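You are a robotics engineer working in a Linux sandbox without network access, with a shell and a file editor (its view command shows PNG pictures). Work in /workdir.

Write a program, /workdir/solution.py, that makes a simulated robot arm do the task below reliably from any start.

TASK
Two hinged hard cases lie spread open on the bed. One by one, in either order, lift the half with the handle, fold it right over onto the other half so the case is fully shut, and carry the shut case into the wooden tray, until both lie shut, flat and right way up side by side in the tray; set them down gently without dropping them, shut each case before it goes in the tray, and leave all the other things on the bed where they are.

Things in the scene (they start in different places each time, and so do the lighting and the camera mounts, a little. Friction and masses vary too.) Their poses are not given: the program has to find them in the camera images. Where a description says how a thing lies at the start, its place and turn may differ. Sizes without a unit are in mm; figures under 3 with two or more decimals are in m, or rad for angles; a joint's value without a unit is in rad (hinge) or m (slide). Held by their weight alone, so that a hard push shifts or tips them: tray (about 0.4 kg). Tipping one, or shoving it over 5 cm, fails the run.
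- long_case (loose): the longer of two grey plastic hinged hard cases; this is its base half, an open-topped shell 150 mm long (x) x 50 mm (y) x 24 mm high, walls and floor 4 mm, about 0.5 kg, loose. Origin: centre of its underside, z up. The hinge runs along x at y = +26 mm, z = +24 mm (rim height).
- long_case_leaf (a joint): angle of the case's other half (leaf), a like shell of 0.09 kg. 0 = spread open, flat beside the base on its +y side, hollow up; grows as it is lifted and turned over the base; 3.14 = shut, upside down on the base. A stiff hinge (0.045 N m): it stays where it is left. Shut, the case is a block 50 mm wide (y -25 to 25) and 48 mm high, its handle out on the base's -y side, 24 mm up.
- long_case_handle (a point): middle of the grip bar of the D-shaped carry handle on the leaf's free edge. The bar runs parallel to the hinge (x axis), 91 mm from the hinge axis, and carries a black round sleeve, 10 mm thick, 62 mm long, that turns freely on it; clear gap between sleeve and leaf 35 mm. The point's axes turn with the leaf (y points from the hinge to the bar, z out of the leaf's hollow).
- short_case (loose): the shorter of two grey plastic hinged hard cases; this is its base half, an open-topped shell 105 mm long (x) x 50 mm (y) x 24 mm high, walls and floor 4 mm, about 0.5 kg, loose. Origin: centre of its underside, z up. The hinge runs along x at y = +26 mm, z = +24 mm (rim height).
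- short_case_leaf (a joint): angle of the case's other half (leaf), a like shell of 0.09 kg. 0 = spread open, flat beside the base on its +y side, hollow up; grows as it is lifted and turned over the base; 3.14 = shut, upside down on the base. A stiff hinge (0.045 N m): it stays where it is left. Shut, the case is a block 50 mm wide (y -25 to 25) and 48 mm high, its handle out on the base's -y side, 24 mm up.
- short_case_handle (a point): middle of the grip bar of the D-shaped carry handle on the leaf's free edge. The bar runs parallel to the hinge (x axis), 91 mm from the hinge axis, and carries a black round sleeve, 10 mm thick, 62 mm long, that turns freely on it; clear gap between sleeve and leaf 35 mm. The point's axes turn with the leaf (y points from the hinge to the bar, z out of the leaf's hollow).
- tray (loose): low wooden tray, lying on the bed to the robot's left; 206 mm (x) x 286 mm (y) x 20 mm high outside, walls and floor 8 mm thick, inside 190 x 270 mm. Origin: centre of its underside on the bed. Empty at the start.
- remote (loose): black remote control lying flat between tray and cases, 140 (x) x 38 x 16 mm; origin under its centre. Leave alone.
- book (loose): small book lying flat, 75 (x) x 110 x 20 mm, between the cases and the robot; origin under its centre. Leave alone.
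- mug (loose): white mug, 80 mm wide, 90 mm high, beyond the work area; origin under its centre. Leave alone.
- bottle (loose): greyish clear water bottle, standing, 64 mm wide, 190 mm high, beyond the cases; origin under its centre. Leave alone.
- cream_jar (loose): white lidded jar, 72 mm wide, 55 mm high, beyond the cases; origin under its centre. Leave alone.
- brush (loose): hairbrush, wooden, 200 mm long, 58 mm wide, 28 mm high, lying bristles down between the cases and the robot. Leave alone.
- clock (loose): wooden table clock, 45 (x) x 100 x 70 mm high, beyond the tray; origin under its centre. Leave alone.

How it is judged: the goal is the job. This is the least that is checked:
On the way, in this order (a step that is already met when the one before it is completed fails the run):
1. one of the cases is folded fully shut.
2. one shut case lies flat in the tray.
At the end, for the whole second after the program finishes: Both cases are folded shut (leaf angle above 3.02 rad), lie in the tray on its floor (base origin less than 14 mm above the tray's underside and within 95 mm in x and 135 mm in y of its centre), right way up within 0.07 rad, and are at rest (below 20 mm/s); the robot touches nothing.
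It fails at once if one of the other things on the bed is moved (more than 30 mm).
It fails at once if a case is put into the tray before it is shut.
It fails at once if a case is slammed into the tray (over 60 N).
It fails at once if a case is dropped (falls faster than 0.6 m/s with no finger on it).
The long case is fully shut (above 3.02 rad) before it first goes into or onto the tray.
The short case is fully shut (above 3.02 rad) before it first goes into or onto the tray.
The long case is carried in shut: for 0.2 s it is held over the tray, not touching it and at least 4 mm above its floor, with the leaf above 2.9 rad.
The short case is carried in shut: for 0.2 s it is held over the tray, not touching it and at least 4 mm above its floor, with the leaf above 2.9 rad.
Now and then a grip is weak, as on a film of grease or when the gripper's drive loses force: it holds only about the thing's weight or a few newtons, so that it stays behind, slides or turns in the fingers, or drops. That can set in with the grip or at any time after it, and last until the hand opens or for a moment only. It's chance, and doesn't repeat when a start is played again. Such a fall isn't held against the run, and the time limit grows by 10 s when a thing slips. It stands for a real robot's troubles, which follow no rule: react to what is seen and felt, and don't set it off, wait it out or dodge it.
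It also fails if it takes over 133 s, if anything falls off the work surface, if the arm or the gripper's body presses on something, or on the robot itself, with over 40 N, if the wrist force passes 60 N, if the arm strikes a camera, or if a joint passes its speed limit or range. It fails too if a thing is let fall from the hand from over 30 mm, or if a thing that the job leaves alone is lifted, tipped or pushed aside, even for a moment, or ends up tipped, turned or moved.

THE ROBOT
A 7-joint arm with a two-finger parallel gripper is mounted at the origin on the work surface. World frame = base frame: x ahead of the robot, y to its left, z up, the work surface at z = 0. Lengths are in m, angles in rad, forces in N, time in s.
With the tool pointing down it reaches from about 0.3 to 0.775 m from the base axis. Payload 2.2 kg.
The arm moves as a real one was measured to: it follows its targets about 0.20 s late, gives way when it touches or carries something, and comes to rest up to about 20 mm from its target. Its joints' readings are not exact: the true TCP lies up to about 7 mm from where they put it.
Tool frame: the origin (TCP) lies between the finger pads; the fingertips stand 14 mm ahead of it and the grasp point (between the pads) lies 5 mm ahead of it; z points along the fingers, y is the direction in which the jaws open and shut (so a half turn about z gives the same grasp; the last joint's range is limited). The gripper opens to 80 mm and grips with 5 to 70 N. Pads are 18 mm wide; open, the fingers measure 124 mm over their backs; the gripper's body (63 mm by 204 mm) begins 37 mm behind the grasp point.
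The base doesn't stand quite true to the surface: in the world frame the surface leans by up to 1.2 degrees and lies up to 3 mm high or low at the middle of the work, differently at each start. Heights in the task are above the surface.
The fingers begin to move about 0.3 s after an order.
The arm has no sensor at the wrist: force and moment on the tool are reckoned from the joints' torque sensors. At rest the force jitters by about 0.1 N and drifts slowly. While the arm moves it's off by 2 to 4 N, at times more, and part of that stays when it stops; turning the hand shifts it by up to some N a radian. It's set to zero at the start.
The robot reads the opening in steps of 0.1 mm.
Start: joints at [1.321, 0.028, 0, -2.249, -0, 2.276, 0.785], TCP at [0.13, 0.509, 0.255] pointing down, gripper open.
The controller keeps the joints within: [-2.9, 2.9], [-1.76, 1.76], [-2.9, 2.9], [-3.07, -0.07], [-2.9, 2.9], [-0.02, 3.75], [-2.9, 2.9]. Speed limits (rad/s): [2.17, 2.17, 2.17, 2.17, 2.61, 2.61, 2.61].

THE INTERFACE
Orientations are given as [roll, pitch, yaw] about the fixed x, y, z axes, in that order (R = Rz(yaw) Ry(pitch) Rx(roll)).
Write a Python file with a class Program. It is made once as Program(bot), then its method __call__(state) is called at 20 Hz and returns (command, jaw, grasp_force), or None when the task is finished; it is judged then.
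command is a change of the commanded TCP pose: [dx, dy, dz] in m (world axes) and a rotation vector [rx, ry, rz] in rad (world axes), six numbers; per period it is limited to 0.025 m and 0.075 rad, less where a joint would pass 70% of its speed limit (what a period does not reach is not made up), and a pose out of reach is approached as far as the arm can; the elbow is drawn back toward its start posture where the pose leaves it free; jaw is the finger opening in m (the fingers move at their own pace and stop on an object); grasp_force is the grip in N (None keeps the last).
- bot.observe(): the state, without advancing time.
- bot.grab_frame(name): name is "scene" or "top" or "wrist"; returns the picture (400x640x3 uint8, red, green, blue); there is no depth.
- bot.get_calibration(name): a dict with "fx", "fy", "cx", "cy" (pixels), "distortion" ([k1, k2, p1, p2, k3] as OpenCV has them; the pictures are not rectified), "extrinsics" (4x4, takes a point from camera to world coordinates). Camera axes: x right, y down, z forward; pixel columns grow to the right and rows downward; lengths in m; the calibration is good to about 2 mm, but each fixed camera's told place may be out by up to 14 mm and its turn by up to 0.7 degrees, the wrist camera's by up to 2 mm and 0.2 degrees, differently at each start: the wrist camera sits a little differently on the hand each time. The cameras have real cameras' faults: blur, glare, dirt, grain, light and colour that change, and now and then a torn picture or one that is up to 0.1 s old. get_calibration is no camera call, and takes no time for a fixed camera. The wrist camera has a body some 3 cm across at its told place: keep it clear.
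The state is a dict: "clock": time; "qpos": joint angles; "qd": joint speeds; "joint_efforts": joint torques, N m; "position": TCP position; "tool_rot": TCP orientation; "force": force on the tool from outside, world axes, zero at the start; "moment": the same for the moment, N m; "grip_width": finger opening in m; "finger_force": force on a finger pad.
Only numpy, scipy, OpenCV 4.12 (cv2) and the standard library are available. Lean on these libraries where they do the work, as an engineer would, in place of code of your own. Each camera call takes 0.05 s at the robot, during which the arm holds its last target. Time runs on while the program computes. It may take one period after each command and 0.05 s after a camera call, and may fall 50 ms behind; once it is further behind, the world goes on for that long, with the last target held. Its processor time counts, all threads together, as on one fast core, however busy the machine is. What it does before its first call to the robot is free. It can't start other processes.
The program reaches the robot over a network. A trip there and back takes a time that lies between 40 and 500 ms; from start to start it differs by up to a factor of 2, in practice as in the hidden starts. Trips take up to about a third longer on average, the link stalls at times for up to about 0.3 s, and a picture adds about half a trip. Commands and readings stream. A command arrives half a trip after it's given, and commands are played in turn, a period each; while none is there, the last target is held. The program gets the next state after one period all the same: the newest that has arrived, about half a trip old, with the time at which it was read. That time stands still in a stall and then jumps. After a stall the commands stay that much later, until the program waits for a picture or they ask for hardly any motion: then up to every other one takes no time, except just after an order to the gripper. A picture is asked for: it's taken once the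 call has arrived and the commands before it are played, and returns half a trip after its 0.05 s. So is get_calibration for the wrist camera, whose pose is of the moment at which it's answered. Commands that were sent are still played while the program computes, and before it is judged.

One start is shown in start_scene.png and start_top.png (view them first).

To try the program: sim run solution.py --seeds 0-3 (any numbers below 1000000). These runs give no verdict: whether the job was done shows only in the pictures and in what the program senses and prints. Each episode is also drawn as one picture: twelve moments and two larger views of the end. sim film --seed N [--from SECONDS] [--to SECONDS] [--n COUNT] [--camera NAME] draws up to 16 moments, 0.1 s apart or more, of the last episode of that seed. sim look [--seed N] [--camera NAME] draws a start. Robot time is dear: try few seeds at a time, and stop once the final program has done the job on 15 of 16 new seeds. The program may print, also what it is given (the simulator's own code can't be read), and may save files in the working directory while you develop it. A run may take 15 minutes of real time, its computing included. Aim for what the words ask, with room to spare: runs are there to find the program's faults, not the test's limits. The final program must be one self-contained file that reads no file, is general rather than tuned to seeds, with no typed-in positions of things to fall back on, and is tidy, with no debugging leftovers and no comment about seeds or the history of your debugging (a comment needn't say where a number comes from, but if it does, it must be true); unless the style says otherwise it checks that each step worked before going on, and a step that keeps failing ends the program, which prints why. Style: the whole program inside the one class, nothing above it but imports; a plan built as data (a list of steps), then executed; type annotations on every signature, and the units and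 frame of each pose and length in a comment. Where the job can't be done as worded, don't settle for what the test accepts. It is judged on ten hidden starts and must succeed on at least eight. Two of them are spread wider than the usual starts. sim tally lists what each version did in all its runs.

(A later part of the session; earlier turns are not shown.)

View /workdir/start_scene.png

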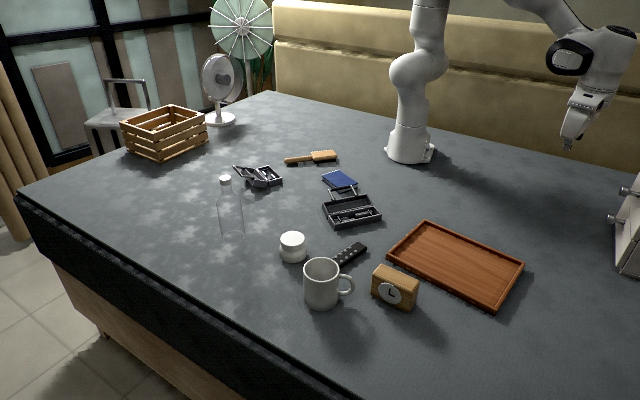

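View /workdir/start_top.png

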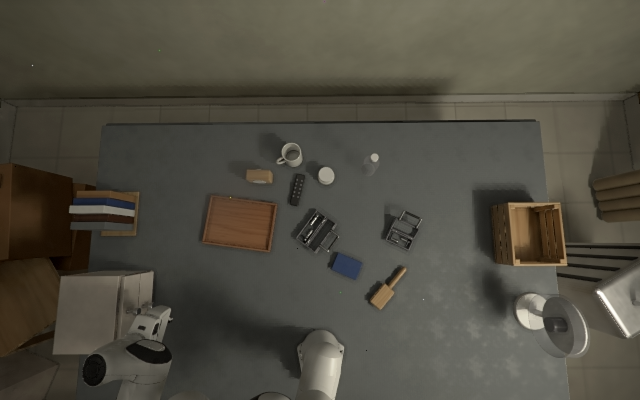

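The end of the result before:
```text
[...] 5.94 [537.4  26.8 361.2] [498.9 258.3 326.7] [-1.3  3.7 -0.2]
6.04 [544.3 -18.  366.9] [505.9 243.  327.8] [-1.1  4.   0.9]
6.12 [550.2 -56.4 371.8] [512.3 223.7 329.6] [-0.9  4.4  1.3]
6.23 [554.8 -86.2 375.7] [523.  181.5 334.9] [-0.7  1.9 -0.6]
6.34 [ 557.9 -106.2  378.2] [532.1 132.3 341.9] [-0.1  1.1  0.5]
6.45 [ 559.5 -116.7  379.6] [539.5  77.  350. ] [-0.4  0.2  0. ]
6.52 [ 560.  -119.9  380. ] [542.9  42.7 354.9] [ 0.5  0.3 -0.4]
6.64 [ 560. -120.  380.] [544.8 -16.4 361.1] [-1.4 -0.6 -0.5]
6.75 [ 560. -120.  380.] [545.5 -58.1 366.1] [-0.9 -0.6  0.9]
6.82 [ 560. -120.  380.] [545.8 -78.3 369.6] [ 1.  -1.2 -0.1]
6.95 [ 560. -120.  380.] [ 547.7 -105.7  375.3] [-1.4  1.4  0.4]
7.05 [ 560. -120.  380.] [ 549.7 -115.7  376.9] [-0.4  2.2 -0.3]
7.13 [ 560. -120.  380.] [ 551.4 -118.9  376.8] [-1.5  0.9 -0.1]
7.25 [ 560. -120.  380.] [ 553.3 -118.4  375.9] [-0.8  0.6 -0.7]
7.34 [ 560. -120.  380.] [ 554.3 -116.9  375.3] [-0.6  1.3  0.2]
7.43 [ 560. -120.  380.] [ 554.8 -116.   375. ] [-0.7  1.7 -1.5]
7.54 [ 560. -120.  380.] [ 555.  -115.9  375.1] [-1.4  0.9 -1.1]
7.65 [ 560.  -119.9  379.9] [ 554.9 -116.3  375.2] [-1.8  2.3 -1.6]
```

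```bash
cd /workdir && python3 -c "
import cv2,numpy as np,pickle
rows=[]
for s in (1,9,11,24):
    log,sh=pickle.load(open(f'dev/d/s{s}.pkl','rb'))
    im=sh[0][1]; c=cv2.resize(im[120:320,180:440,::-1],None,fx=3,fy=3,interpolation=cv2.INTER_CUBIC)
    f=np.log(cv2.GaussianBlur(im.astype(np.float32),(0,0),.7)+10); ch=(f[...,0]-f[...,2])[120:320,180:440]
    print(np.percentile(ch,[1,50,95,99.9]))
    d=cv2.resize(np.clip(128+ch*120,0,255).astype(np.uint8),None,fx=3,fy=3)
    rows.append(np.hstack([c,cv2.cvtColor(d,8),cv2.resize(sh[2][1][:,:,::-1],None,fx=1.5,fy=1.5)[:,150:800]]))
cv2.imwrite('m.png',np.vstack(rows)[:1800])
log,sh=pickle.load(open(f'dev/d/s8.pkl','rb'))
cv2.imwrite('m2.png',cv2.resize(sh[4][1][10:280,210:500,::-1],None,fx=4,fy=4,interpolation=cv2.INTER_CUBIC))"
```

View /workdir/m.png

View /workdir/m2.png

```text
[-0.35070115 -0.10748959  0.46798691  0.57440041]
[-0.15130932 -0.00196576  0.54761412  0.67471649]
[-1.49610963e-01 -2.59876251e-05  4.26391125e-01  5.11895568e-01]
[-0.13394217  0.08610821  0.85800872  1.09783631]
```

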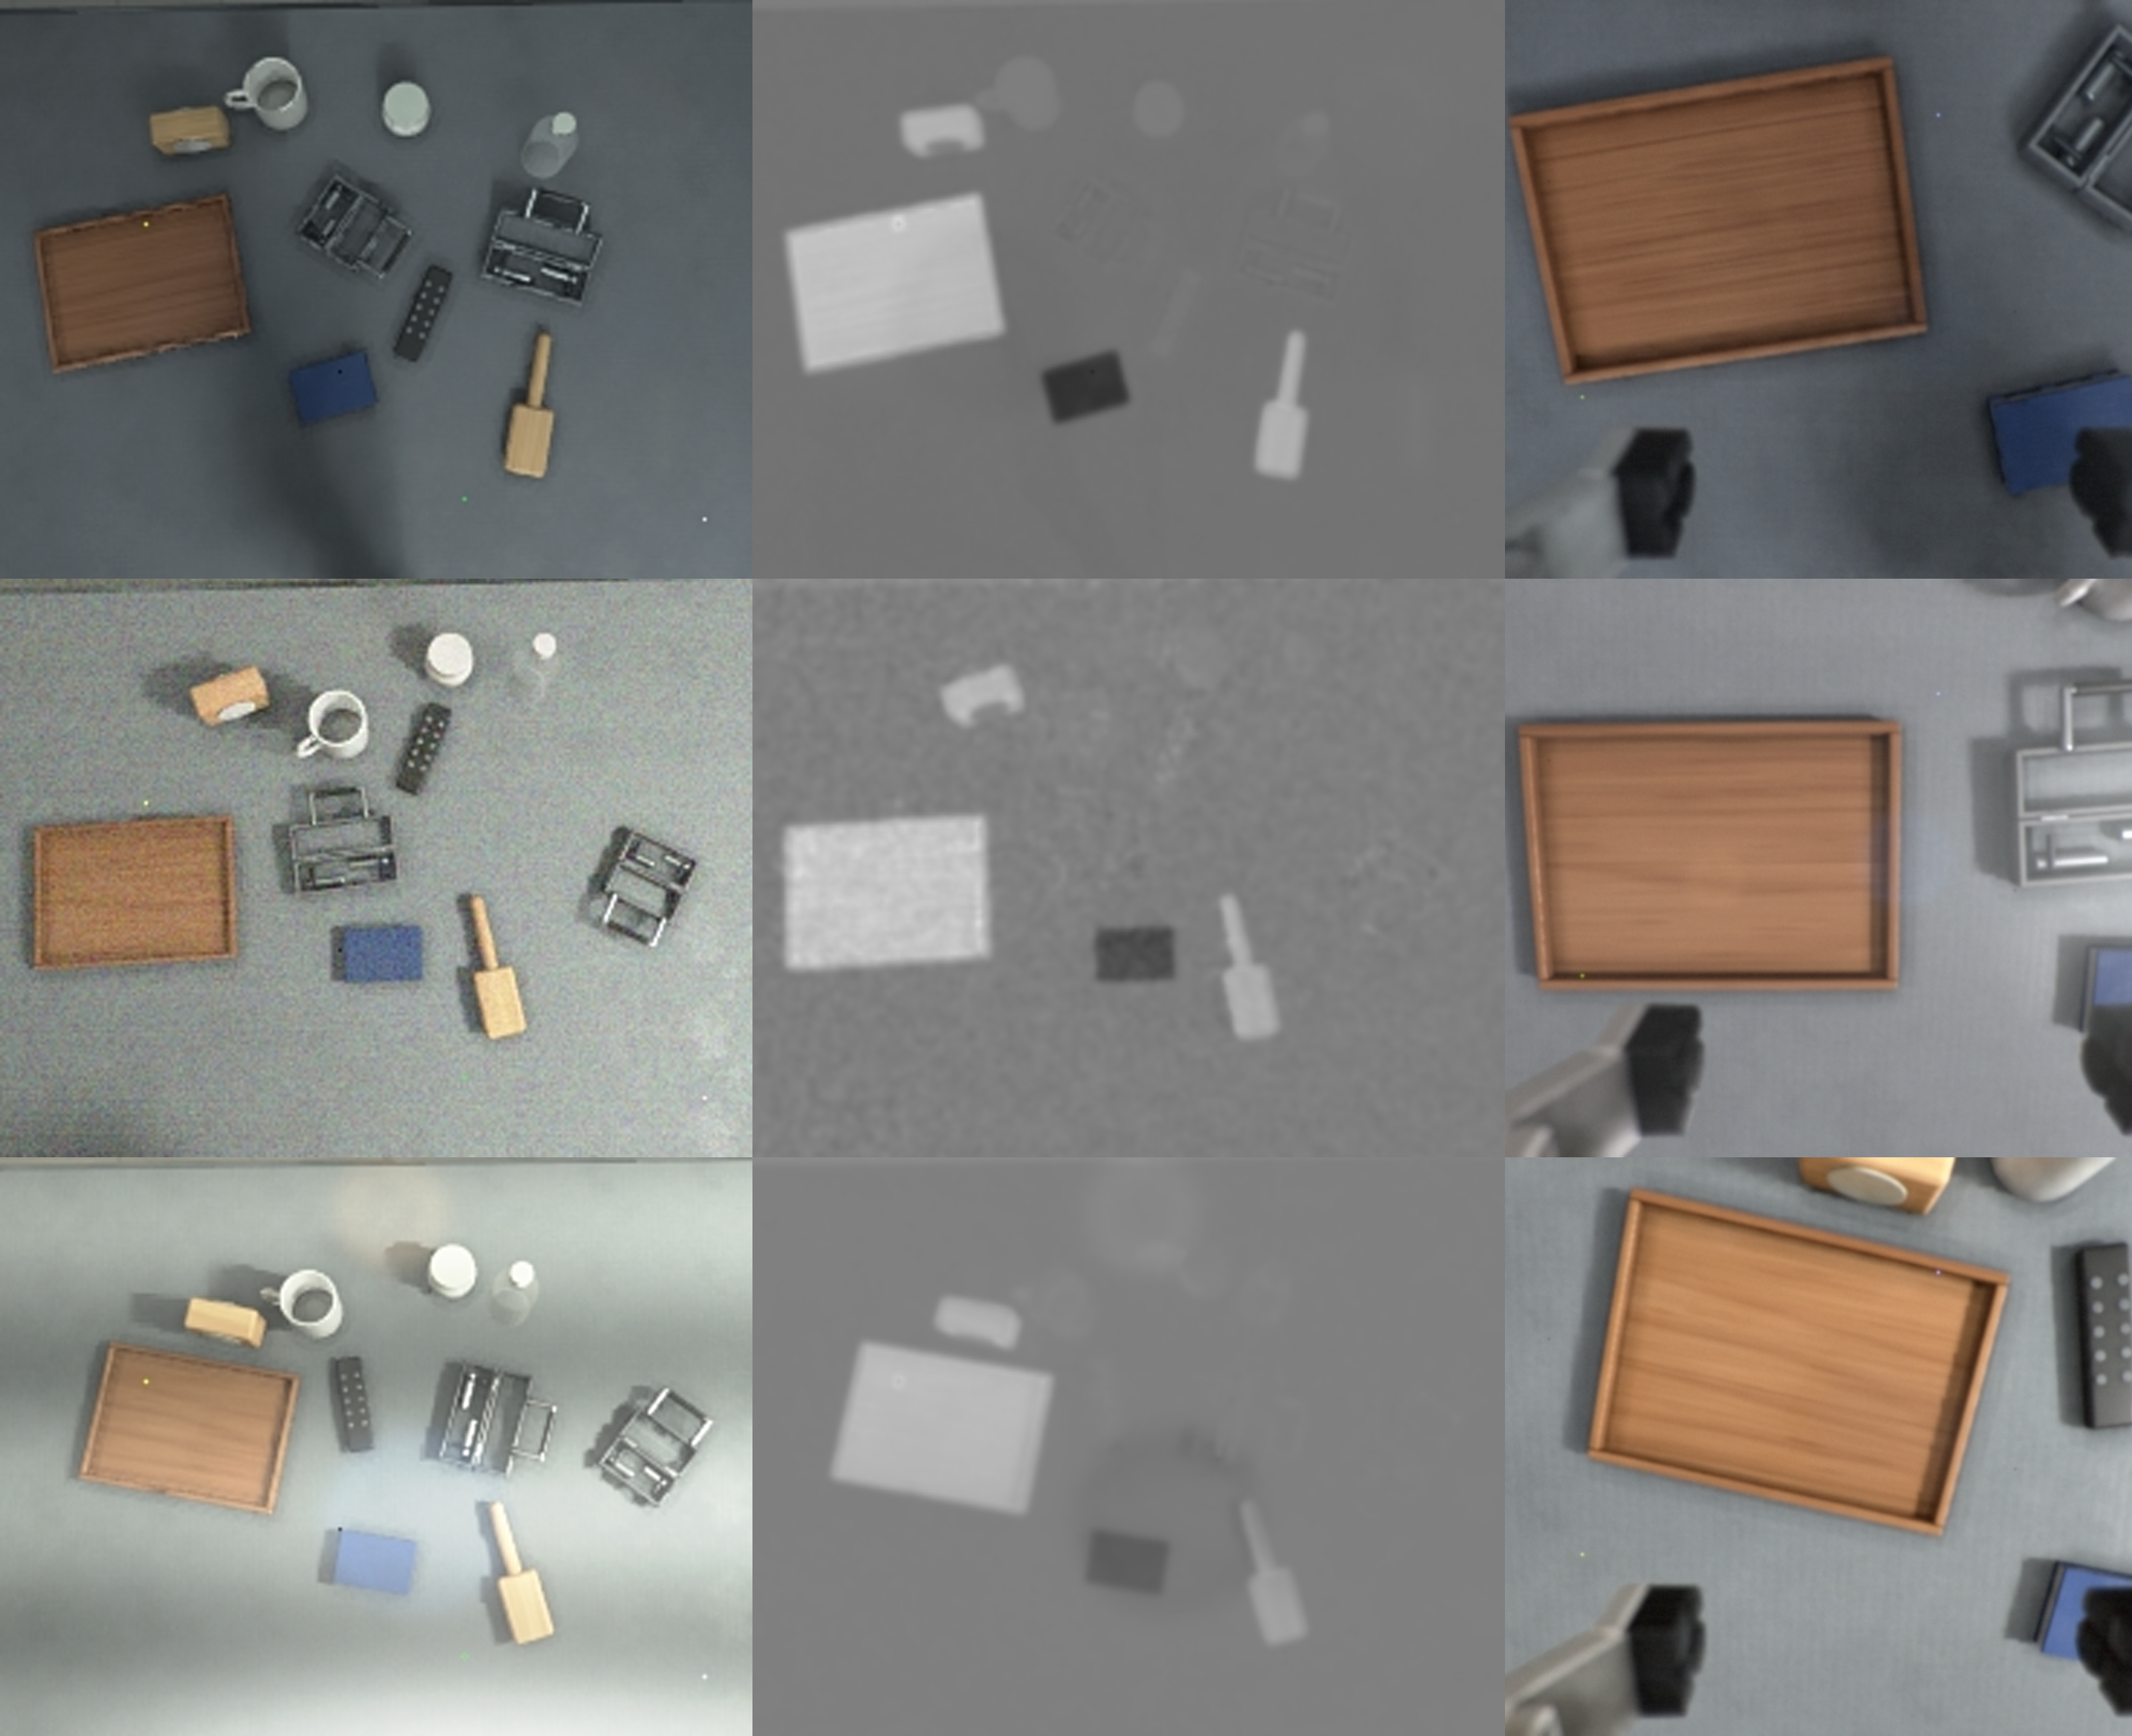

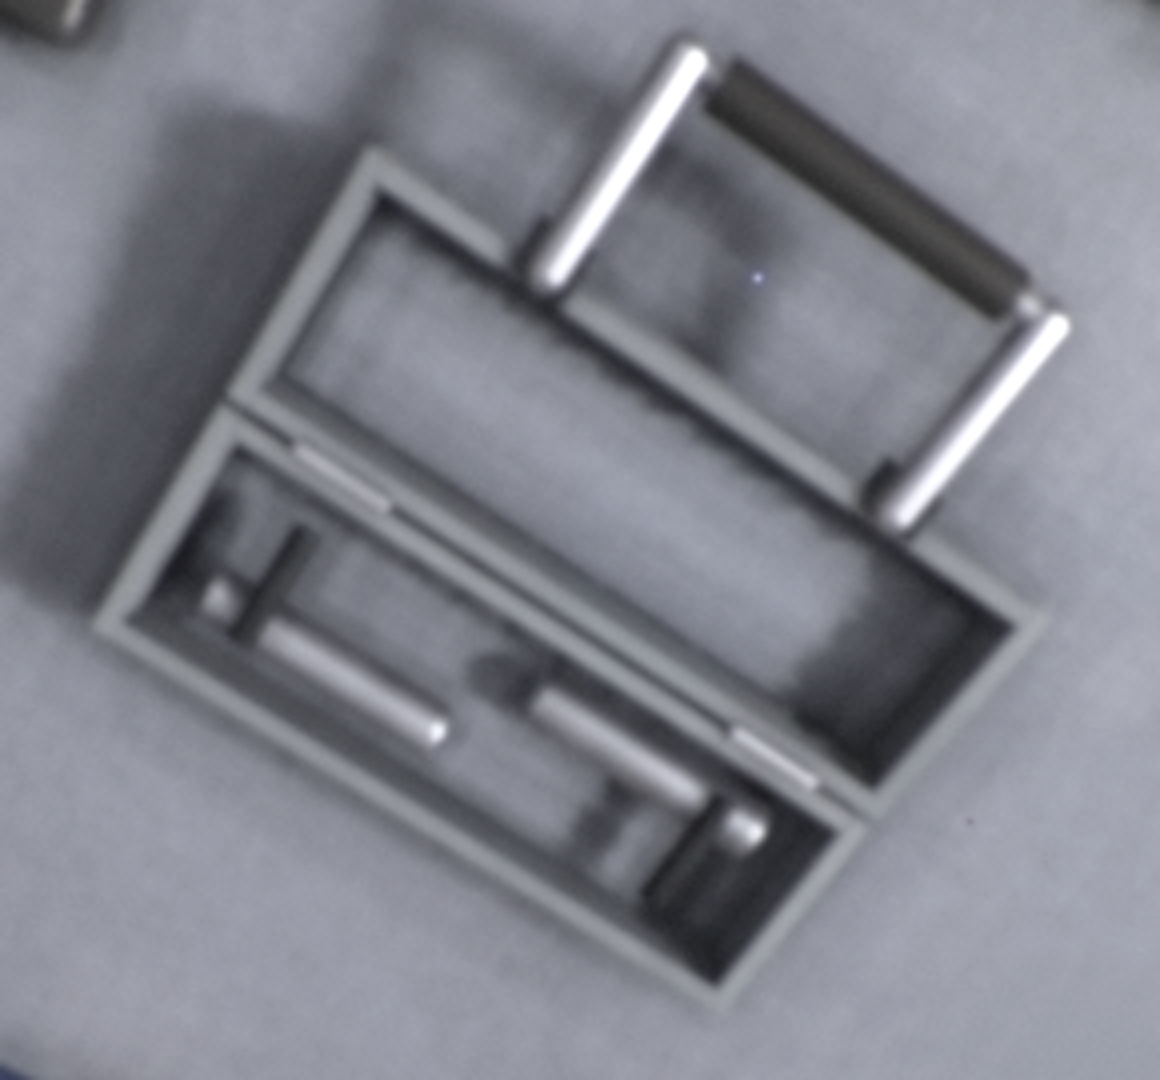

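```bash
cd /workdir && cat > dev/a_head.py <<'E'
import itertools
from dataclasses import dataclass, replace
from typing import Any, Callable, Generator, NamedTuple, Optional

import cv2
import numpy as np
from scipy.spatial.transform import Rotation


class Program:
    """Folds two hinged cases shut, one by one, and sets them side by side in a tray.

    The top camera maps the bed, the wrist camera measures the tray and the cases by fitting edge models, and
    every motion near things is chosen from a few variants by the clearance that it leaves.

    Lengths are in m, angles in rad, forces in N and times in s.
    Body pose: [x, y, z, roll, pitch, yaw, leaf angle] of a case or the tray, world frame.
    Hand pose: [x, y, z, yaw, lean, nod] of the TCP, world frame. At zero angles the fingers point down and the
    jaws open along world y. The hand is turned by lean about x, by nod about y, then by yaw about z.
    """

    Order = tuple[np.ndarray, float, float]  # TCP change (m and rad, world), jaw opening (m), grip (N)
    Action = Generator[Order, None, None]

    class Setback(Exception):
        """A step did not work; the message says why."""

    class Step(NamedTuple):
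        name: str
        action: Callable[..., Any]
        args: tuple = ()
        resume: int = 0  # how many steps back the plan resumes after a setback

    class View(NamedTuple):
        bright: np.ndarray  # undistorted log brightness
        warm: np.ndarray  # undistorted log of red over blue
        matrix: np.ndarray  # 3x4, world point (m) to pixel
        eye: np.ndarray  # camera position, m, world
        rows: int  # picture rows, from the top, that are free of the fingers

    class Edges(NamedTuple):
        points: np.ndarray  # m, body frame, with the leaf spread open
        along: np.ndarray  # unit direction of the edge, body frame
        lit: np.ndarray  # unit direction to the edge's brighter side, body frame; zero if not known
        radius: np.ndarray  # m, signed: the edge is the outline of a rod of this radius
        dark_rod: np.ndarray  # the rod is darker than what lies behind it
        on_leaf: np.ndarray

    class Solid(NamedTuple):
        centre: np.ndarray  # m, world
        axes: np.ndarray  # 3x3, own frame to world
        half: np.ndarray  # half sizes, m, own frame
        corner: float = 0.0  # radius of the upright edges, m

    @dataclass
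    class Body:
        name: str
        size: tuple[float, float, float]  # m, own frame: the tray, or one shell of a case
        edges: "Program.Edges"
        hinged: bool
        pose: Optional[np.ndarray] = None  # body pose, once seen

    # Cases and tray: m, in the body's own frame.
    CASE_LENGTHS = {"long case": 0.150, "short case": 0.105}
    CASE_WIDTH, SHELL_HEIGHT, SHELL_WALL = 0.050, 0.024, 0.004
    HINGE = np.array([0.0, 0.026, 0.024])
    BAR_REACH, SLEEVE_RADIUS, SLEEVE_LENGTH = 0.091, 0.005, 0.062
    LEG_X, LEG_RADIUS = 0.038, 0.0035
    TRAY_SIZE, TRAY_WALL = (0.206, 0.286, 0.020), 0.008

    # Things in the top picture: channel, +1 if brighter inside, height (m), and the outline as parts
    # (centre x, size x, size y; m, own frame). A size y of None makes the part a disc.
    THINGS = {
        "tray": ("warm", 1, 0.020, [(0.0, 0.206, 0.286)]),
        "book": ("warm", -1, 0.020, [(0.0, 0.075, 0.110)]),
        "brush": ("warm", 1, 0.028, [(-0.055, 0.090, 0.058), (0.045, 0.110, 0.022)]),
        "clock": ("warm", 1, 0.070, [(0.0, 0.045, 0.100)]),
        "mug": ("bright", 1, 0.090, [(0.0, 0.080, None)]),
        "jar": ("bright", 1, 0.055, [(0.0, 0.068, None)]),
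        "bottle": ("bright", 1, 0.190, [(0.0, 0.030, None)]),
        "remote": ("bright", -1, 0.016, [(0.0, 0.140, 0.038)]),
    }
    MAP_CENTRE, MAP_HALF, MAP_CELL = np.array([0.60, 0.03]), np.array([0.39, 0.60]), 0.003  # m, world
    FINGER_ROW = 288  # the fingers reach up to this row of the wrist picture
E
cat > dev/b_vision.py <<'E'

    # ------------------------------------------------------------------ edge models

    @classmethod
    def _edges(cls, lines: list[tuple], spacing: float) -> Edges:
        """Samples lines (start, end, lit side, rod radius, dark rod, on leaf; m, body frame) every spacing m."""
        rows = []
        for start, end, *traits in lines:
            span = np.subtract(end, start)
            length = np.linalg.norm(span)
            count = max(2, round(length / spacing))
            rows += [(start + span * (i + 0.5) / count, span / length, *traits) for i in range(count)]
        return cls.Edges(*(np.array(column) for column in zip(*rows)))

    @staticmethod
    def _frame_lines(centre: tuple, size_x: float, size_y: float, lit: int, on_leaf: bool) -> list[tuple]:
        """The sides of a level rectangle (m, body frame); lit is +1 if brighter outside, -1 inside, 0 unknown."""
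        corners = centre + np.array([[1, -1, 0], [1, 1, 0], [-1, 1, 0], [-1, -1, 0]]) * [size_x / 2, size_y / 2, 0]
        outward = np.array([[1.0, 0, 0], [0, 1, 0], [-1, 0, 0], [0, -1, 0]])
        return [(corners[i], corners[(i + 1) % 4], lit * outward[i], 0.0, False, on_leaf) for i in range(4)]

    @classmethod
    def _case(cls, name: str, length: float) -> Body:
        width, height, wall = cls.CASE_WIDTH, cls.SHELL_HEIGHT, cls.SHELL_WALL
        unlit, lines = np.zeros(3), []
        for on_leaf, y in ((False, 0.0), (True, 2 * cls.HINGE[1])):
            lines += cls._frame_lines((0, y, height), length, width, 0, on_leaf)
            lines += cls._frame_lines((0, y, height), length - 2 * wall, width - 2 * wall, 1, on_leaf)
            lines += cls._frame_lines((0, y, 0), length, width, 0, on_leaf)
        bar_y, leaf_y = cls.HINGE[1] + cls.BAR_REACH, 2 * cls.HINGE[1] + width / 2
        for side in (-1, 1):
            ends = [(x * cls.SLEEVE_LENGTH / 2, bar_y, height) for x in (-1, 1)]
            lines += 2 * [(*ends, unlit, side * cls.SLEEVE_RADIUS, True, True)]  # twice: it is what gets gripped
            for x in (-cls.LEG_X, cls.LEG_X):
                lines.append(((x, leaf_y + wall, height), (x, bar_y, height), unlit, side * cls.LEG_RADIUS, False, True))
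        return cls.Body(name, (length, width, height), cls._edges(lines, 0.007), True)

    @classmethod
    def _tray(cls) -> Body:
        size = cls.TRAY_SIZE
        return cls.Body("tray", size, cls._edges(cls._frame_lines((0, 0, size[2]), *size[:2], -1, False), 0.01), False)

    @classmethod
    def _frames(cls, poses: np.ndarray) -> list[tuple[np.ndarray, np.ndarray]]:
        """For body poses (n, 7): rotations and origins (m) that take the base and the open leaf to the world."""
        base = Rotation.from_euler("xyz", poses[:, 3:6]).as_matrix()
        leaf = base @ Rotation.from_rotvec(poses[:, 6:7] * [1, 0, 0]).as_matrix()
        return [(base, poses[:, :3]), (leaf, poses[:, :3] + (base - leaf) @ cls.HINGE)]

    @classmethod
    def _project(cls, view: View, body: Body, poses: np.ndarray) -> tuple[np.ndarray, ...]:
        """For body poses (n, 7): each edge point's pixel, its normal in the picture, the sign that the gradient
        should have along that normal (0 if not known), and whether the point can be seen."""
        edges, frames = body.edges, cls._frames(poses)
        points, along, lit = (np.empty((len(poses), len(edges.points), 3), np.float32) for _ in range(3))
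        for part, (axes, origin) in zip((~edges.on_leaf, edges.on_leaf), frames):
            turn = axes.transpose(0, 2, 1)
            points[:, part] = edges.points[part] @ turn + origin[:, None]
            along[:, part], lit[:, part] = edges.along[part] @ turn, edges.lit[part] @ turn
        across = np.cross(along, points - view.eye.astype(np.float32))
        across /= np.linalg.norm(across, axis=-1, keepdims=True) + 1e-9
        points += across * edges.radius[:, None]
        sign = np.sign((lit * across).sum(-1)) + edges.dark_rod * np.sign(edges.radius)
        image = points @ view.matrix[:, :3].T + view.matrix[:, 3]
        pixel = image[..., :2] / image[..., 2:]
        step = along @ view.matrix[:, :3].T
        tangent = step[..., :2] - pixel * step[..., 2:]
        normal = tangent[..., ::-1] * [1, -1] / (np.linalg.norm(tangent, axis=-1, keepdims=True) + 1e-9)
        seen = ((pixel > 4) & (pixel < [view.bright.shape[1] - 4, view.rows])).all(-1)
        half = np.array(body.size) / 2 - [0.0003, 0.0003, 0.0003]
        for (axes, origin), y in zip(frames[:1 + body.hinged], (0.0, 2 * cls.HINGE[1])):
            start = (points - origin[:, None]) @ axes - [0, y, body.size[2] / 2]
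            ray = (view.eye - points) @ axes + 1e-12
            middle, spread = -start / ray, half / np.abs(ray)
            seen &= np.maximum((middle - spread).max(-1), 0) >= (middle + spread).min(-1)
        return pixel, normal, sign, seen

    # ------------------------------------------------------------------ pictures

    def _view(self, camera: str, picture: np.ndarray, calibration: dict) -> View:
        lens = np.array([[calibration["fx"], 0, calibration["cx"]], [0, calibration["fy"], calibration["cy"]], [0, 0, 1]])
        colour = cv2.undistort(picture, lens, np.asarray(calibration["distortion"])).astype(np.float32)
        colour = cv2.GaussianBlur(colour, (0, 0), 0.7) + 12
        mount = np.asarray(calibration["extrinsics"])
        return self.View(np.log(colour.mean(-1)), np.log(colour[..., 0] / colour[..., 2]),
                         lens @ np.linalg.inv(mount)[:3], mount[:3, 3],
                         self.FINGER_ROW if camera == "wrist" else picture.shape[0] - 4)

    @staticmethod
    def _gradient(channel: np.ndarray) -> np.ndarray:
        return np.dstack([cv2.Scharr(channel, cv2.CV_32F, *order, scale=1 / 32) for order in ((1, 0), (0, 1))])

    @staticmethod
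    def _sample(image: np.ndarray, pixels: np.ndarray) -> np.ndarray:
        return cv2.remap(image, pixels.astype(np.float32), None, cv2.INTER_LINEAR)

    @staticmethod
    def _edge_strength(gradient: np.ndarray, normal: np.ndarray, sign: np.ndarray, faint: float) -> np.ndarray:
        """0 to 1: how well gradients fit edges of the given normal and sign; one of size faint counts half."""
        slope = gradient[..., 0] * normal[..., 0] + gradient[..., 1] * normal[..., 1]
        power = gradient[..., 0] ** 2 + gradient[..., 1] ** 2 + 1e-12
        return (slope * sign >= 0) * (slope * slope / power) ** 4 * power / (power + faint * faint)

    @staticmethod
    def _flatten(view: View, channel: np.ndarray, corner: np.ndarray, size: np.ndarray, cell: float) -> np.ndarray:
        """The picture on a level plane, from corner (m, world) over size (m): world x to the right, y down."""
        plane = np.array([[cell, 0, corner[0]], [0, cell, corner[1]], [0, 0, corner[2]], [0, 0, 1]])
        return cv2.warpPerspective(channel[:view.rows], view.matrix @ plane, tuple(int(n) for n in size / cell),
                                   flags=cv2.INTER_LINEAR | cv2.WARP_INVERSE_MAP, borderMode=cv2.BORDER_REPLICATE)

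    @classmethod
    def _match(cls, view: View, channel: np.ndarray, outline: Edges, centre: np.ndarray, half: np.ndarray,
               cell: float, yaws: np.ndarray, faint: float) -> tuple[np.ndarray, np.ndarray]:
        """Slides and turns a level outline over the plane around centre (m, world), up to half (m) each way.
        Gives a map of the best scores (0 to 1) and a map of [x, y, yaw] (m and rad, world) for them."""
        pad = int(np.linalg.norm(outline.points[:, :2], axis=1).max() / cell) + 2
        corner = centre - np.append(half + pad * cell, 0)
        gradient = cls._gradient(cls._flatten(view, channel, corner, 2 * (half + pad * cell), cell))
        bins = np.arange(16) * np.pi / 8
        signed = [cls._edge_strength(gradient, np.array([np.cos(a), np.sin(a)], np.float32), np.float32(1), faint)
                  for a in bins]
        unsigned = [signed[k] + signed[k - 8] for k in range(16)]
        rows, columns = np.array(gradient.shape[:2]) - 2 * pad
        best, best_yaw = np.zeros((2, rows, columns), np.float32)
        known = outline.lit.any(1)
        normals = np.where(known[:, None], outline.lit, np.cross(outline.along, [0, 0, 1]))
        for yaw in yaws:
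            offsets = np.rint(Rotation.from_euler("z", yaw).apply(outline.points)[:, :2] / cell).astype(int) + pad
            facing = np.rint((np.arctan2(normals[:, 1], normals[:, 0]) + yaw) / bins[1]).astype(int) % 16
            total = np.zeros_like(best)
            for (u, v), k, is_signed in zip(offsets, facing, known):
                total += (signed if is_signed else unsigned)[k][v:v + rows, u:u + columns]
            best_yaw[total > best] = yaw
            np.maximum(best, total, out=best)
        grid = np.meshgrid(*(c - h + cell * np.arange(n) for c, h, n in zip(centre, half, (columns, rows))))
        return best / len(known), np.dstack([*grid, best_yaw])

    @staticmethod
    def _peaks(score: np.ndarray, places: np.ndarray, count: int, apart: int) -> np.ndarray:
        """The places of the highest local maxima, each the highest within apart cells."""
        tops = np.flatnonzero(score >= cv2.dilate(score, np.ones((2 * apart + 1,) * 2, np.uint8)))
        return places.reshape(score.size, -1)[tops[np.argsort(-score.flat[tops])[:count]]]

    # ------------------------------------------------------------------ fitting

    @classmethod
    def _support(cls, view: View, gradient: np.ndarray, body: Body, poses: np.ndarray) -> tuple[np.ndarray, ...]:
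        """For body poses (n, 7): the evidence for each in the picture, and its mean edge strength (0 to 1)."""
        pixel, normal, sign, seen = cls._project(view, body, poses)
        strength = cls._edge_strength(cls._sample(gradient, pixel), normal, sign, cls.FAINT_EDGE) * seen
        return strength.sum(1) - 0.25 * seen.sum(1), strength.sum(1) / np.maximum(seen.sum(1), 40)

    @classmethod
    def _refine(cls, view: View, gradient: np.ndarray, body: Body, pose: np.ndarray, spread: np.ndarray,
                reaches: tuple[float, ...]) -> np.ndarray:
        """Pulls a body pose onto the picture's edges, looking reaches pixels to each side in turn.
        Spread is how far (m and rad) each part of the pose is expected to be off."""
        prior, nudge = pose, 2e-4
        for reach in reaches:
            pixel, normal, sign, seen = cls._project(view, body, pose + np.vstack([np.zeros(7), nudge * np.eye(7)]))
            use = seen[0]
            if use.sum() < 20:
                break
            jacobian = ((pixel[1:] - pixel[0]) * normal[0]).sum(-1).T[use] / nudge
            normal, sign = normal[0, use, None], sign[0, use, None]
            offsets = np.arange(-reach - 1, reach + 1.1, 1.0)
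            profile = cls._sample(gradient, pixel[0, use, None] + offsets[:, None] * normal)
            slope = (profile * normal).sum(-1)
            slope = np.where(sign == 0, np.abs(slope), slope * sign)
            before, here, after = slope[:, :-2], slope[:, 1:-1], slope[:, 2:]
            crest = (here > before) & (here >= after)
            place = offsets[1:-1] + 0.5 * (after - before) / np.maximum(2 * here - before - after, 1e-9) * crest
            weight = crest * cls._edge_strength(profile, normal, sign, 2 * cls.FAINT_EDGE)[:, 1:-1]
            weight /= (1 + (place / (0.6 * reach)) ** 2) ** 2
            pick = np.arange(len(weight)), weight.argmax(1)
            weighted = jacobian.T * weight[pick] / reach ** 2
            pose = pose + np.linalg.solve(weighted @ jacobian + np.diag(spread ** -2.0),
                                          weighted @ place[pick] + (prior - pose) / spread ** 2)
        return pose

    def _find_case(self, view: View, case: Body, centre: np.ndarray, half: float, shut: bool) -> tuple[np.ndarray, ...]:
        """Searches up to half (m) around centre (m, world, on the surface) for the base's rim or, if shut, for the
        leaf's back. Gives the best body pose, its evidence and its mean edge strength."""
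        length, width, height = case.size
        lines = self._frame_lines((0, 0, 0), length, width, 0, False)
        if not shut:
            lines += self._frame_lines((0, 0, 0), length - 2 * self.SHELL_WALL, width - 2 * self.SHELL_WALL, 1, False)
        score, places = self._match(view, view.bright, self._edges(lines, 0.012), centre + [0, 0, height * (1 + shut)],
                                    np.full(2, half), 0.0015, np.arange(0, np.pi, 0.045), 2 * self.FAINT_EDGE)
        gradient = self._gradient(view.bright)
        angles = np.arange(2.4, 3.15, 0.04) if shut else np.arange(0.0, 2.4, 0.04)
        guesses = []
        for (x, y, yaw), turn in itertools.product(self._peaks(score, places, 6, 4), (0, np.pi)):
            poses = np.array([[x, y, centre[2], 0, 0, yaw + turn, angle] for angle in angles])
            evidence = self._support(view, gradient, case, poses)[0]
            guesses.append((evidence.max(), poses[evidence.argmax()]))
        guesses.sort(key=lambda guess: -guess[0])
        return self._best_fit(view, gradient, case, [pose for _, pose in guesses[:5]], self.LEVEL_SPREAD)

    def _best_fit(self, view: View, gradient: np.ndarray, body: Body, guesses: list[np.ndarray],
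                  spread: np.ndarray) -> tuple[np.ndarray, ...]:
        """Refines each guessed body pose. Gives the best one, its evidence and its mean edge strength."""
        poses = np.array([self._refine(view, gradient, body, pose, spread, (6, 5, 4, 3, 3, 2, 2, 2)) for pose in guesses])
        evidence, strength = self._support(view, gradient, body, poses)
        best = evidence.argmax()
        return poses[best], evidence[best], strength[best]

    FAINT_EDGE = 0.02  # log brightness per pixel
    LEVEL_SPREAD = np.array([0.02, 0.02, 0.008, 0.01, 0.01, 0.2, 0.2])

    # ------------------------------------------------------------------ the map of the bed

    def _find_thing(self, view: View, name: str, taken: list[Solid]) -> tuple[float, np.ndarray, list[Solid]]:
        """Finds a thing in the top picture, away from the solids already taken.
        Gives its score (0 to 1), its [x, y, yaw] (m and rad, world) and its solids."""
        channel, sign, height, parts = self.THINGS[name]
        lines = []
        for x, size_x, size_y in parts:
            if size_y:
                lines += self._frame_lines((x, 0, 0), size_x, size_y, -sign, False)
                continue
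            rings = [(size_x / 2, -sign)] + ([(size_x / 2 - 0.007, sign)] if name == "mug" else [])
            for (radius, lit), angle in itertools.product(rings, np.arange(16) * np.pi / 8):
                out, along = np.array([[np.cos(angle), np.sin(angle), 0], [-np.sin(angle), np.cos(angle), 0]])
                lines.append((radius * (out - 0.2 * along), radius * (out + 0.2 * along), lit * out, 0.0, False, False))
        extent = max(max(size_x + 2 * abs(x), size_y or 0) for x, size_x, size_y in parts)
        yaws = np.arange(0, np.pi * len(parts), 0.012 / extent) - np.pi / 2 if parts[0][2] else np.zeros(1)
        score, places = self._match(view, getattr(view, channel), self._edges(lines, extent / 10),
                                    np.append(self.MAP_CENTRE, height), self.MAP_HALF, self.MAP_CELL, yaws, 0.05)
        spots = self._peaks(score, np.dstack([places, score]), 40, 4)
        free = self._distance(np.column_stack([spots[:, :2], np.full(len(spots), 0.01)]), taken) > 0.008
        x, y, yaw, quality = spots[free.argmax()]
        axes = Rotation.from_euler("z", yaw).as_matrix()
        solids = []
        for part_x, size_x, size_y in parts:
            size_x = self.WIDEST.get(name, size_x)
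            solids.append(self.Solid([x, y, height / 2] + axes[:, 0] * part_x, axes,
                                     np.array([size_x, size_y or size_x, height]) / 2, 0.0 if size_y else size_x / 2))
        return quality, np.array([x, y, yaw]), solids

    WIDEST = {"jar": 0.072, "bottle": 0.064}  # m: these are wider than the tops by which they are found

    def _busy_spots(self, view: View, taken: list[Solid]) -> np.ndarray:
        """Places (m, world) with much fine detail in the top picture, busiest first: where cases may lie."""
        corner = np.append(self.MAP_CENTRE - self.MAP_HALF, self.SHELL_HEIGHT)
        flat = self._flatten(view, view.bright, corner, 2 * self.MAP_HALF, self.MAP_CELL)
        detail = np.abs(flat - cv2.GaussianBlur(flat, (0, 0), 2.5))
        grid = np.meshgrid(*(c + self.MAP_CELL * np.arange(n) for c, n in zip(corner, flat.shape[::-1])))
        places = np.dstack([*grid, np.zeros_like(flat)])
        detail *= (self._distance(places, taken) > 0.02) & (np.abs(np.hypot(*grid) - 0.56) < 0.27)
        return self._peaks(cv2.GaussianBlur(np.minimum(detail, 0.15), (0, 0), 11), places, 4, 20)

    @staticmethod
    def _distance(points: np.ndarray, solids: list[Solid]) -> np.ndarray:
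        """Distance (m, negative inside) from each point (m, world) to the nearest solid."""
        nearest = np.full(points.shape[:-1], 1.0)
        for solid in solids:
            out = np.abs((points - solid.centre) @ solid.axes) - solid.half + [solid.corner, solid.corner, 0]
            x, y, z = out[..., 0], out[..., 1], out[..., 2]
            side = np.hypot(np.maximum(x, 0), np.maximum(y, 0)) + np.minimum(np.maximum(x, y), 0) - solid.corner
            nearest = np.minimum(nearest, np.maximum(side, z))
        return nearest
E
cat > dev/tv.py <<'E'
import sys,pickle,time,cv2,numpy as np
np.set_printoptions(precision=3,suppress=True,linewidth=170)
cv2.setNumThreads(1)
exec(open('dev/a_head.py').read()+open('dev/b_vision.py').read())
P=Program.__new__(Program)
def px(v,p):
    q=np.asarray(p)@v.matrix[:,:3].T+v.matrix[:,3]; return q[...,:2]/q[...,2:]
def draw(im,v,body,pose,k=1,col=(0,255,0)):
    pix,n,s,seen=P._project(v,body,pose[None])
    for p in pix[0][seen[0]]: cv2.circle(im,tuple(np.rint((p+.5)*k-.5).astype(int)),1 if k>1.6 else 0,col,-1)
def drawsolid(im,v,s,k,col):
    if s.corner: a=np.linspace(0,6.28,20); c=np.c_[np.cos(a),np.sin(a),a*0+1]
    else: c=np.array([[1,1,1],[1,-1,1],[-1,-1,1],[-1,1,1]])
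    cv2.polylines(im,[np.rint((px(v,s.centre+(c*s.half)@s.axes.T)+.5)*k).astype(np.int32)],True,col)
E
cat > dev/t1.py <<'E'
exec(open('dev/tv.py').read())
cal=pickle.load(open('dev/d/s8.pkl','rb'))[1][0][2]
fs=[f'pics/look_{i}.png' for i in range(1,7)]+[l.split()[1] for l in open('looks.txt')]
out=[]
for i,f in enumerate(fs):
    im=cv2.imread(f); v=P._view('top',im[:,:,::-1].copy(),cal); t=time.time(); taken=[]; q=[]
    big=cv2.resize(im,None,fx=1.5,fy=1.5)
    for n,col in zip(P.THINGS,[(0,255,0)]*4+[(0,0,255),(255,0,0),(0,255,255),(255,0,255)]):
        if n=='remote':
            sp=P._busy_spots(v,taken)
            for j,s in enumerate(sp): cv2.putText(big,str(j),tuple((px(v,s)*1.5+[-5,5]).astype(int)),0,.5,(0,255,255),2)
        s,pl,so=P._find_thing(v,n,taken); taken+=so; q.append(s)
        for x in so: drawsolid(big,v,x,1.5,col)
    print(i+1,np.array(q),round(time.time()-t,2))
    out.append(big[175:475,270:670])
cv2.imwrite('m.png',np.vstack([np.hstack(out[i:i+5]) for i in range(0,30,5)]))
E
OMP_NUM_THREADS=1 python3 dev/t1.py
```

View /workdir/m.png

```text
1 [0.736 0.702 0.508 0.466 0.411 0.755 0.728 0.639] 0.81
2 [0.769 0.619 0.483 0.436 0.577 0.701 0.806 0.637] 0.82
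3 [0.811 0.649 0.465 0.431 0.551 0.741 0.785 0.531] 0.76
4 [0.729 0.622 0.5   0.426 0.536 0.746 0.819 0.6  ] 0.75
5 [0.799 0.562 0.49  0.399 0.497 0.739 0.788 0.618] 0.74
6 [0.84  0.689 0.489 0.566 0.605 0.795 0.805 0.512] 0.73
7 [0.798 0.692 0.567 0.454 0.551 0.719 0.785 0.578] 0.83
8 [0.842 0.754 0.528 0.512 0.556 0.709 0.785 0.515] 0.8
9 [0.76  0.626 0.42  0.414 0.491 0.647 0.643 0.549] 0.82
10 [0.786 0.61  0.526 0.462 0.561 0.724 0.789 0.578] 0.83
11 [0.613 0.345 0.227 0.346 0.466 0.594 0.527 0.432] 0.79
12 [0.793 0.651 0.495 0.485 0.465 0.707 0.776 0.572] 0.75
13 [0.766 0.5   0.525 0.508 0.505 0.686 0.814 0.558] 0.77
14 [0.748 0.562 0.461 0.495 0.526 0.666 0.804 0.585] 0.75
15 [0.705 0.617 0.456 0.487 0.473 0.745 0.81  0.604] 0.77
16 [0.821 0.602 0.475 0.445 0.476 0.671 0.799 0.69 ] 0.79
17 [0.82  0.703 0.51  0.517 0.58  0.75  0.805 0.608] 0.76
18 [0.802 0.675 0.443 0.432 0.475 0.663 0.682 0.69 ] 0.77
19 [0.78  0.692 0.569 0.465 0.555 0.783 0.818 0.581] 0.8
20 [0.829 0.645 0.542 0.491 0.56  0.734 0.788 0.617] 0.78
21 [0.766 0.65  0.458 0.429 0.553 0.678 0.804 0.533] 0.78
22 [0.776 0.287 0.444 0.462 0.624 0.823 0.831 0.514] 0.8
23 [0.741 0.727 0.504 0.44  0.604 0.769 0.785 0.549] 0.78
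24 [0.88  0.686 0.48  0.537 0.578 0.759 0.826 0.626] 0.8
25 [0.757 0.646 0.452 0.394 0.505 0.686 0.78  0.582] 0.77
26 [0.82  0.689 0.538 0.498 0.526 0.714 0.822 0.563] 0.76
27 [0.828 0.707 0.55  0.537 0.566 0.678 0.791 0.65 ] 0.77
28 [0.734 0.611 0.504 0.418 0.565 0.715 0.816 0.503] 0.76
29 [0.845 0.699 0.437 0.416 0.522 0.743 0.796 0.731] 0.76
30 [0.846 0.638 0.521 0.516 0.499 0.736 0.774 0.56 ] 0.75
```

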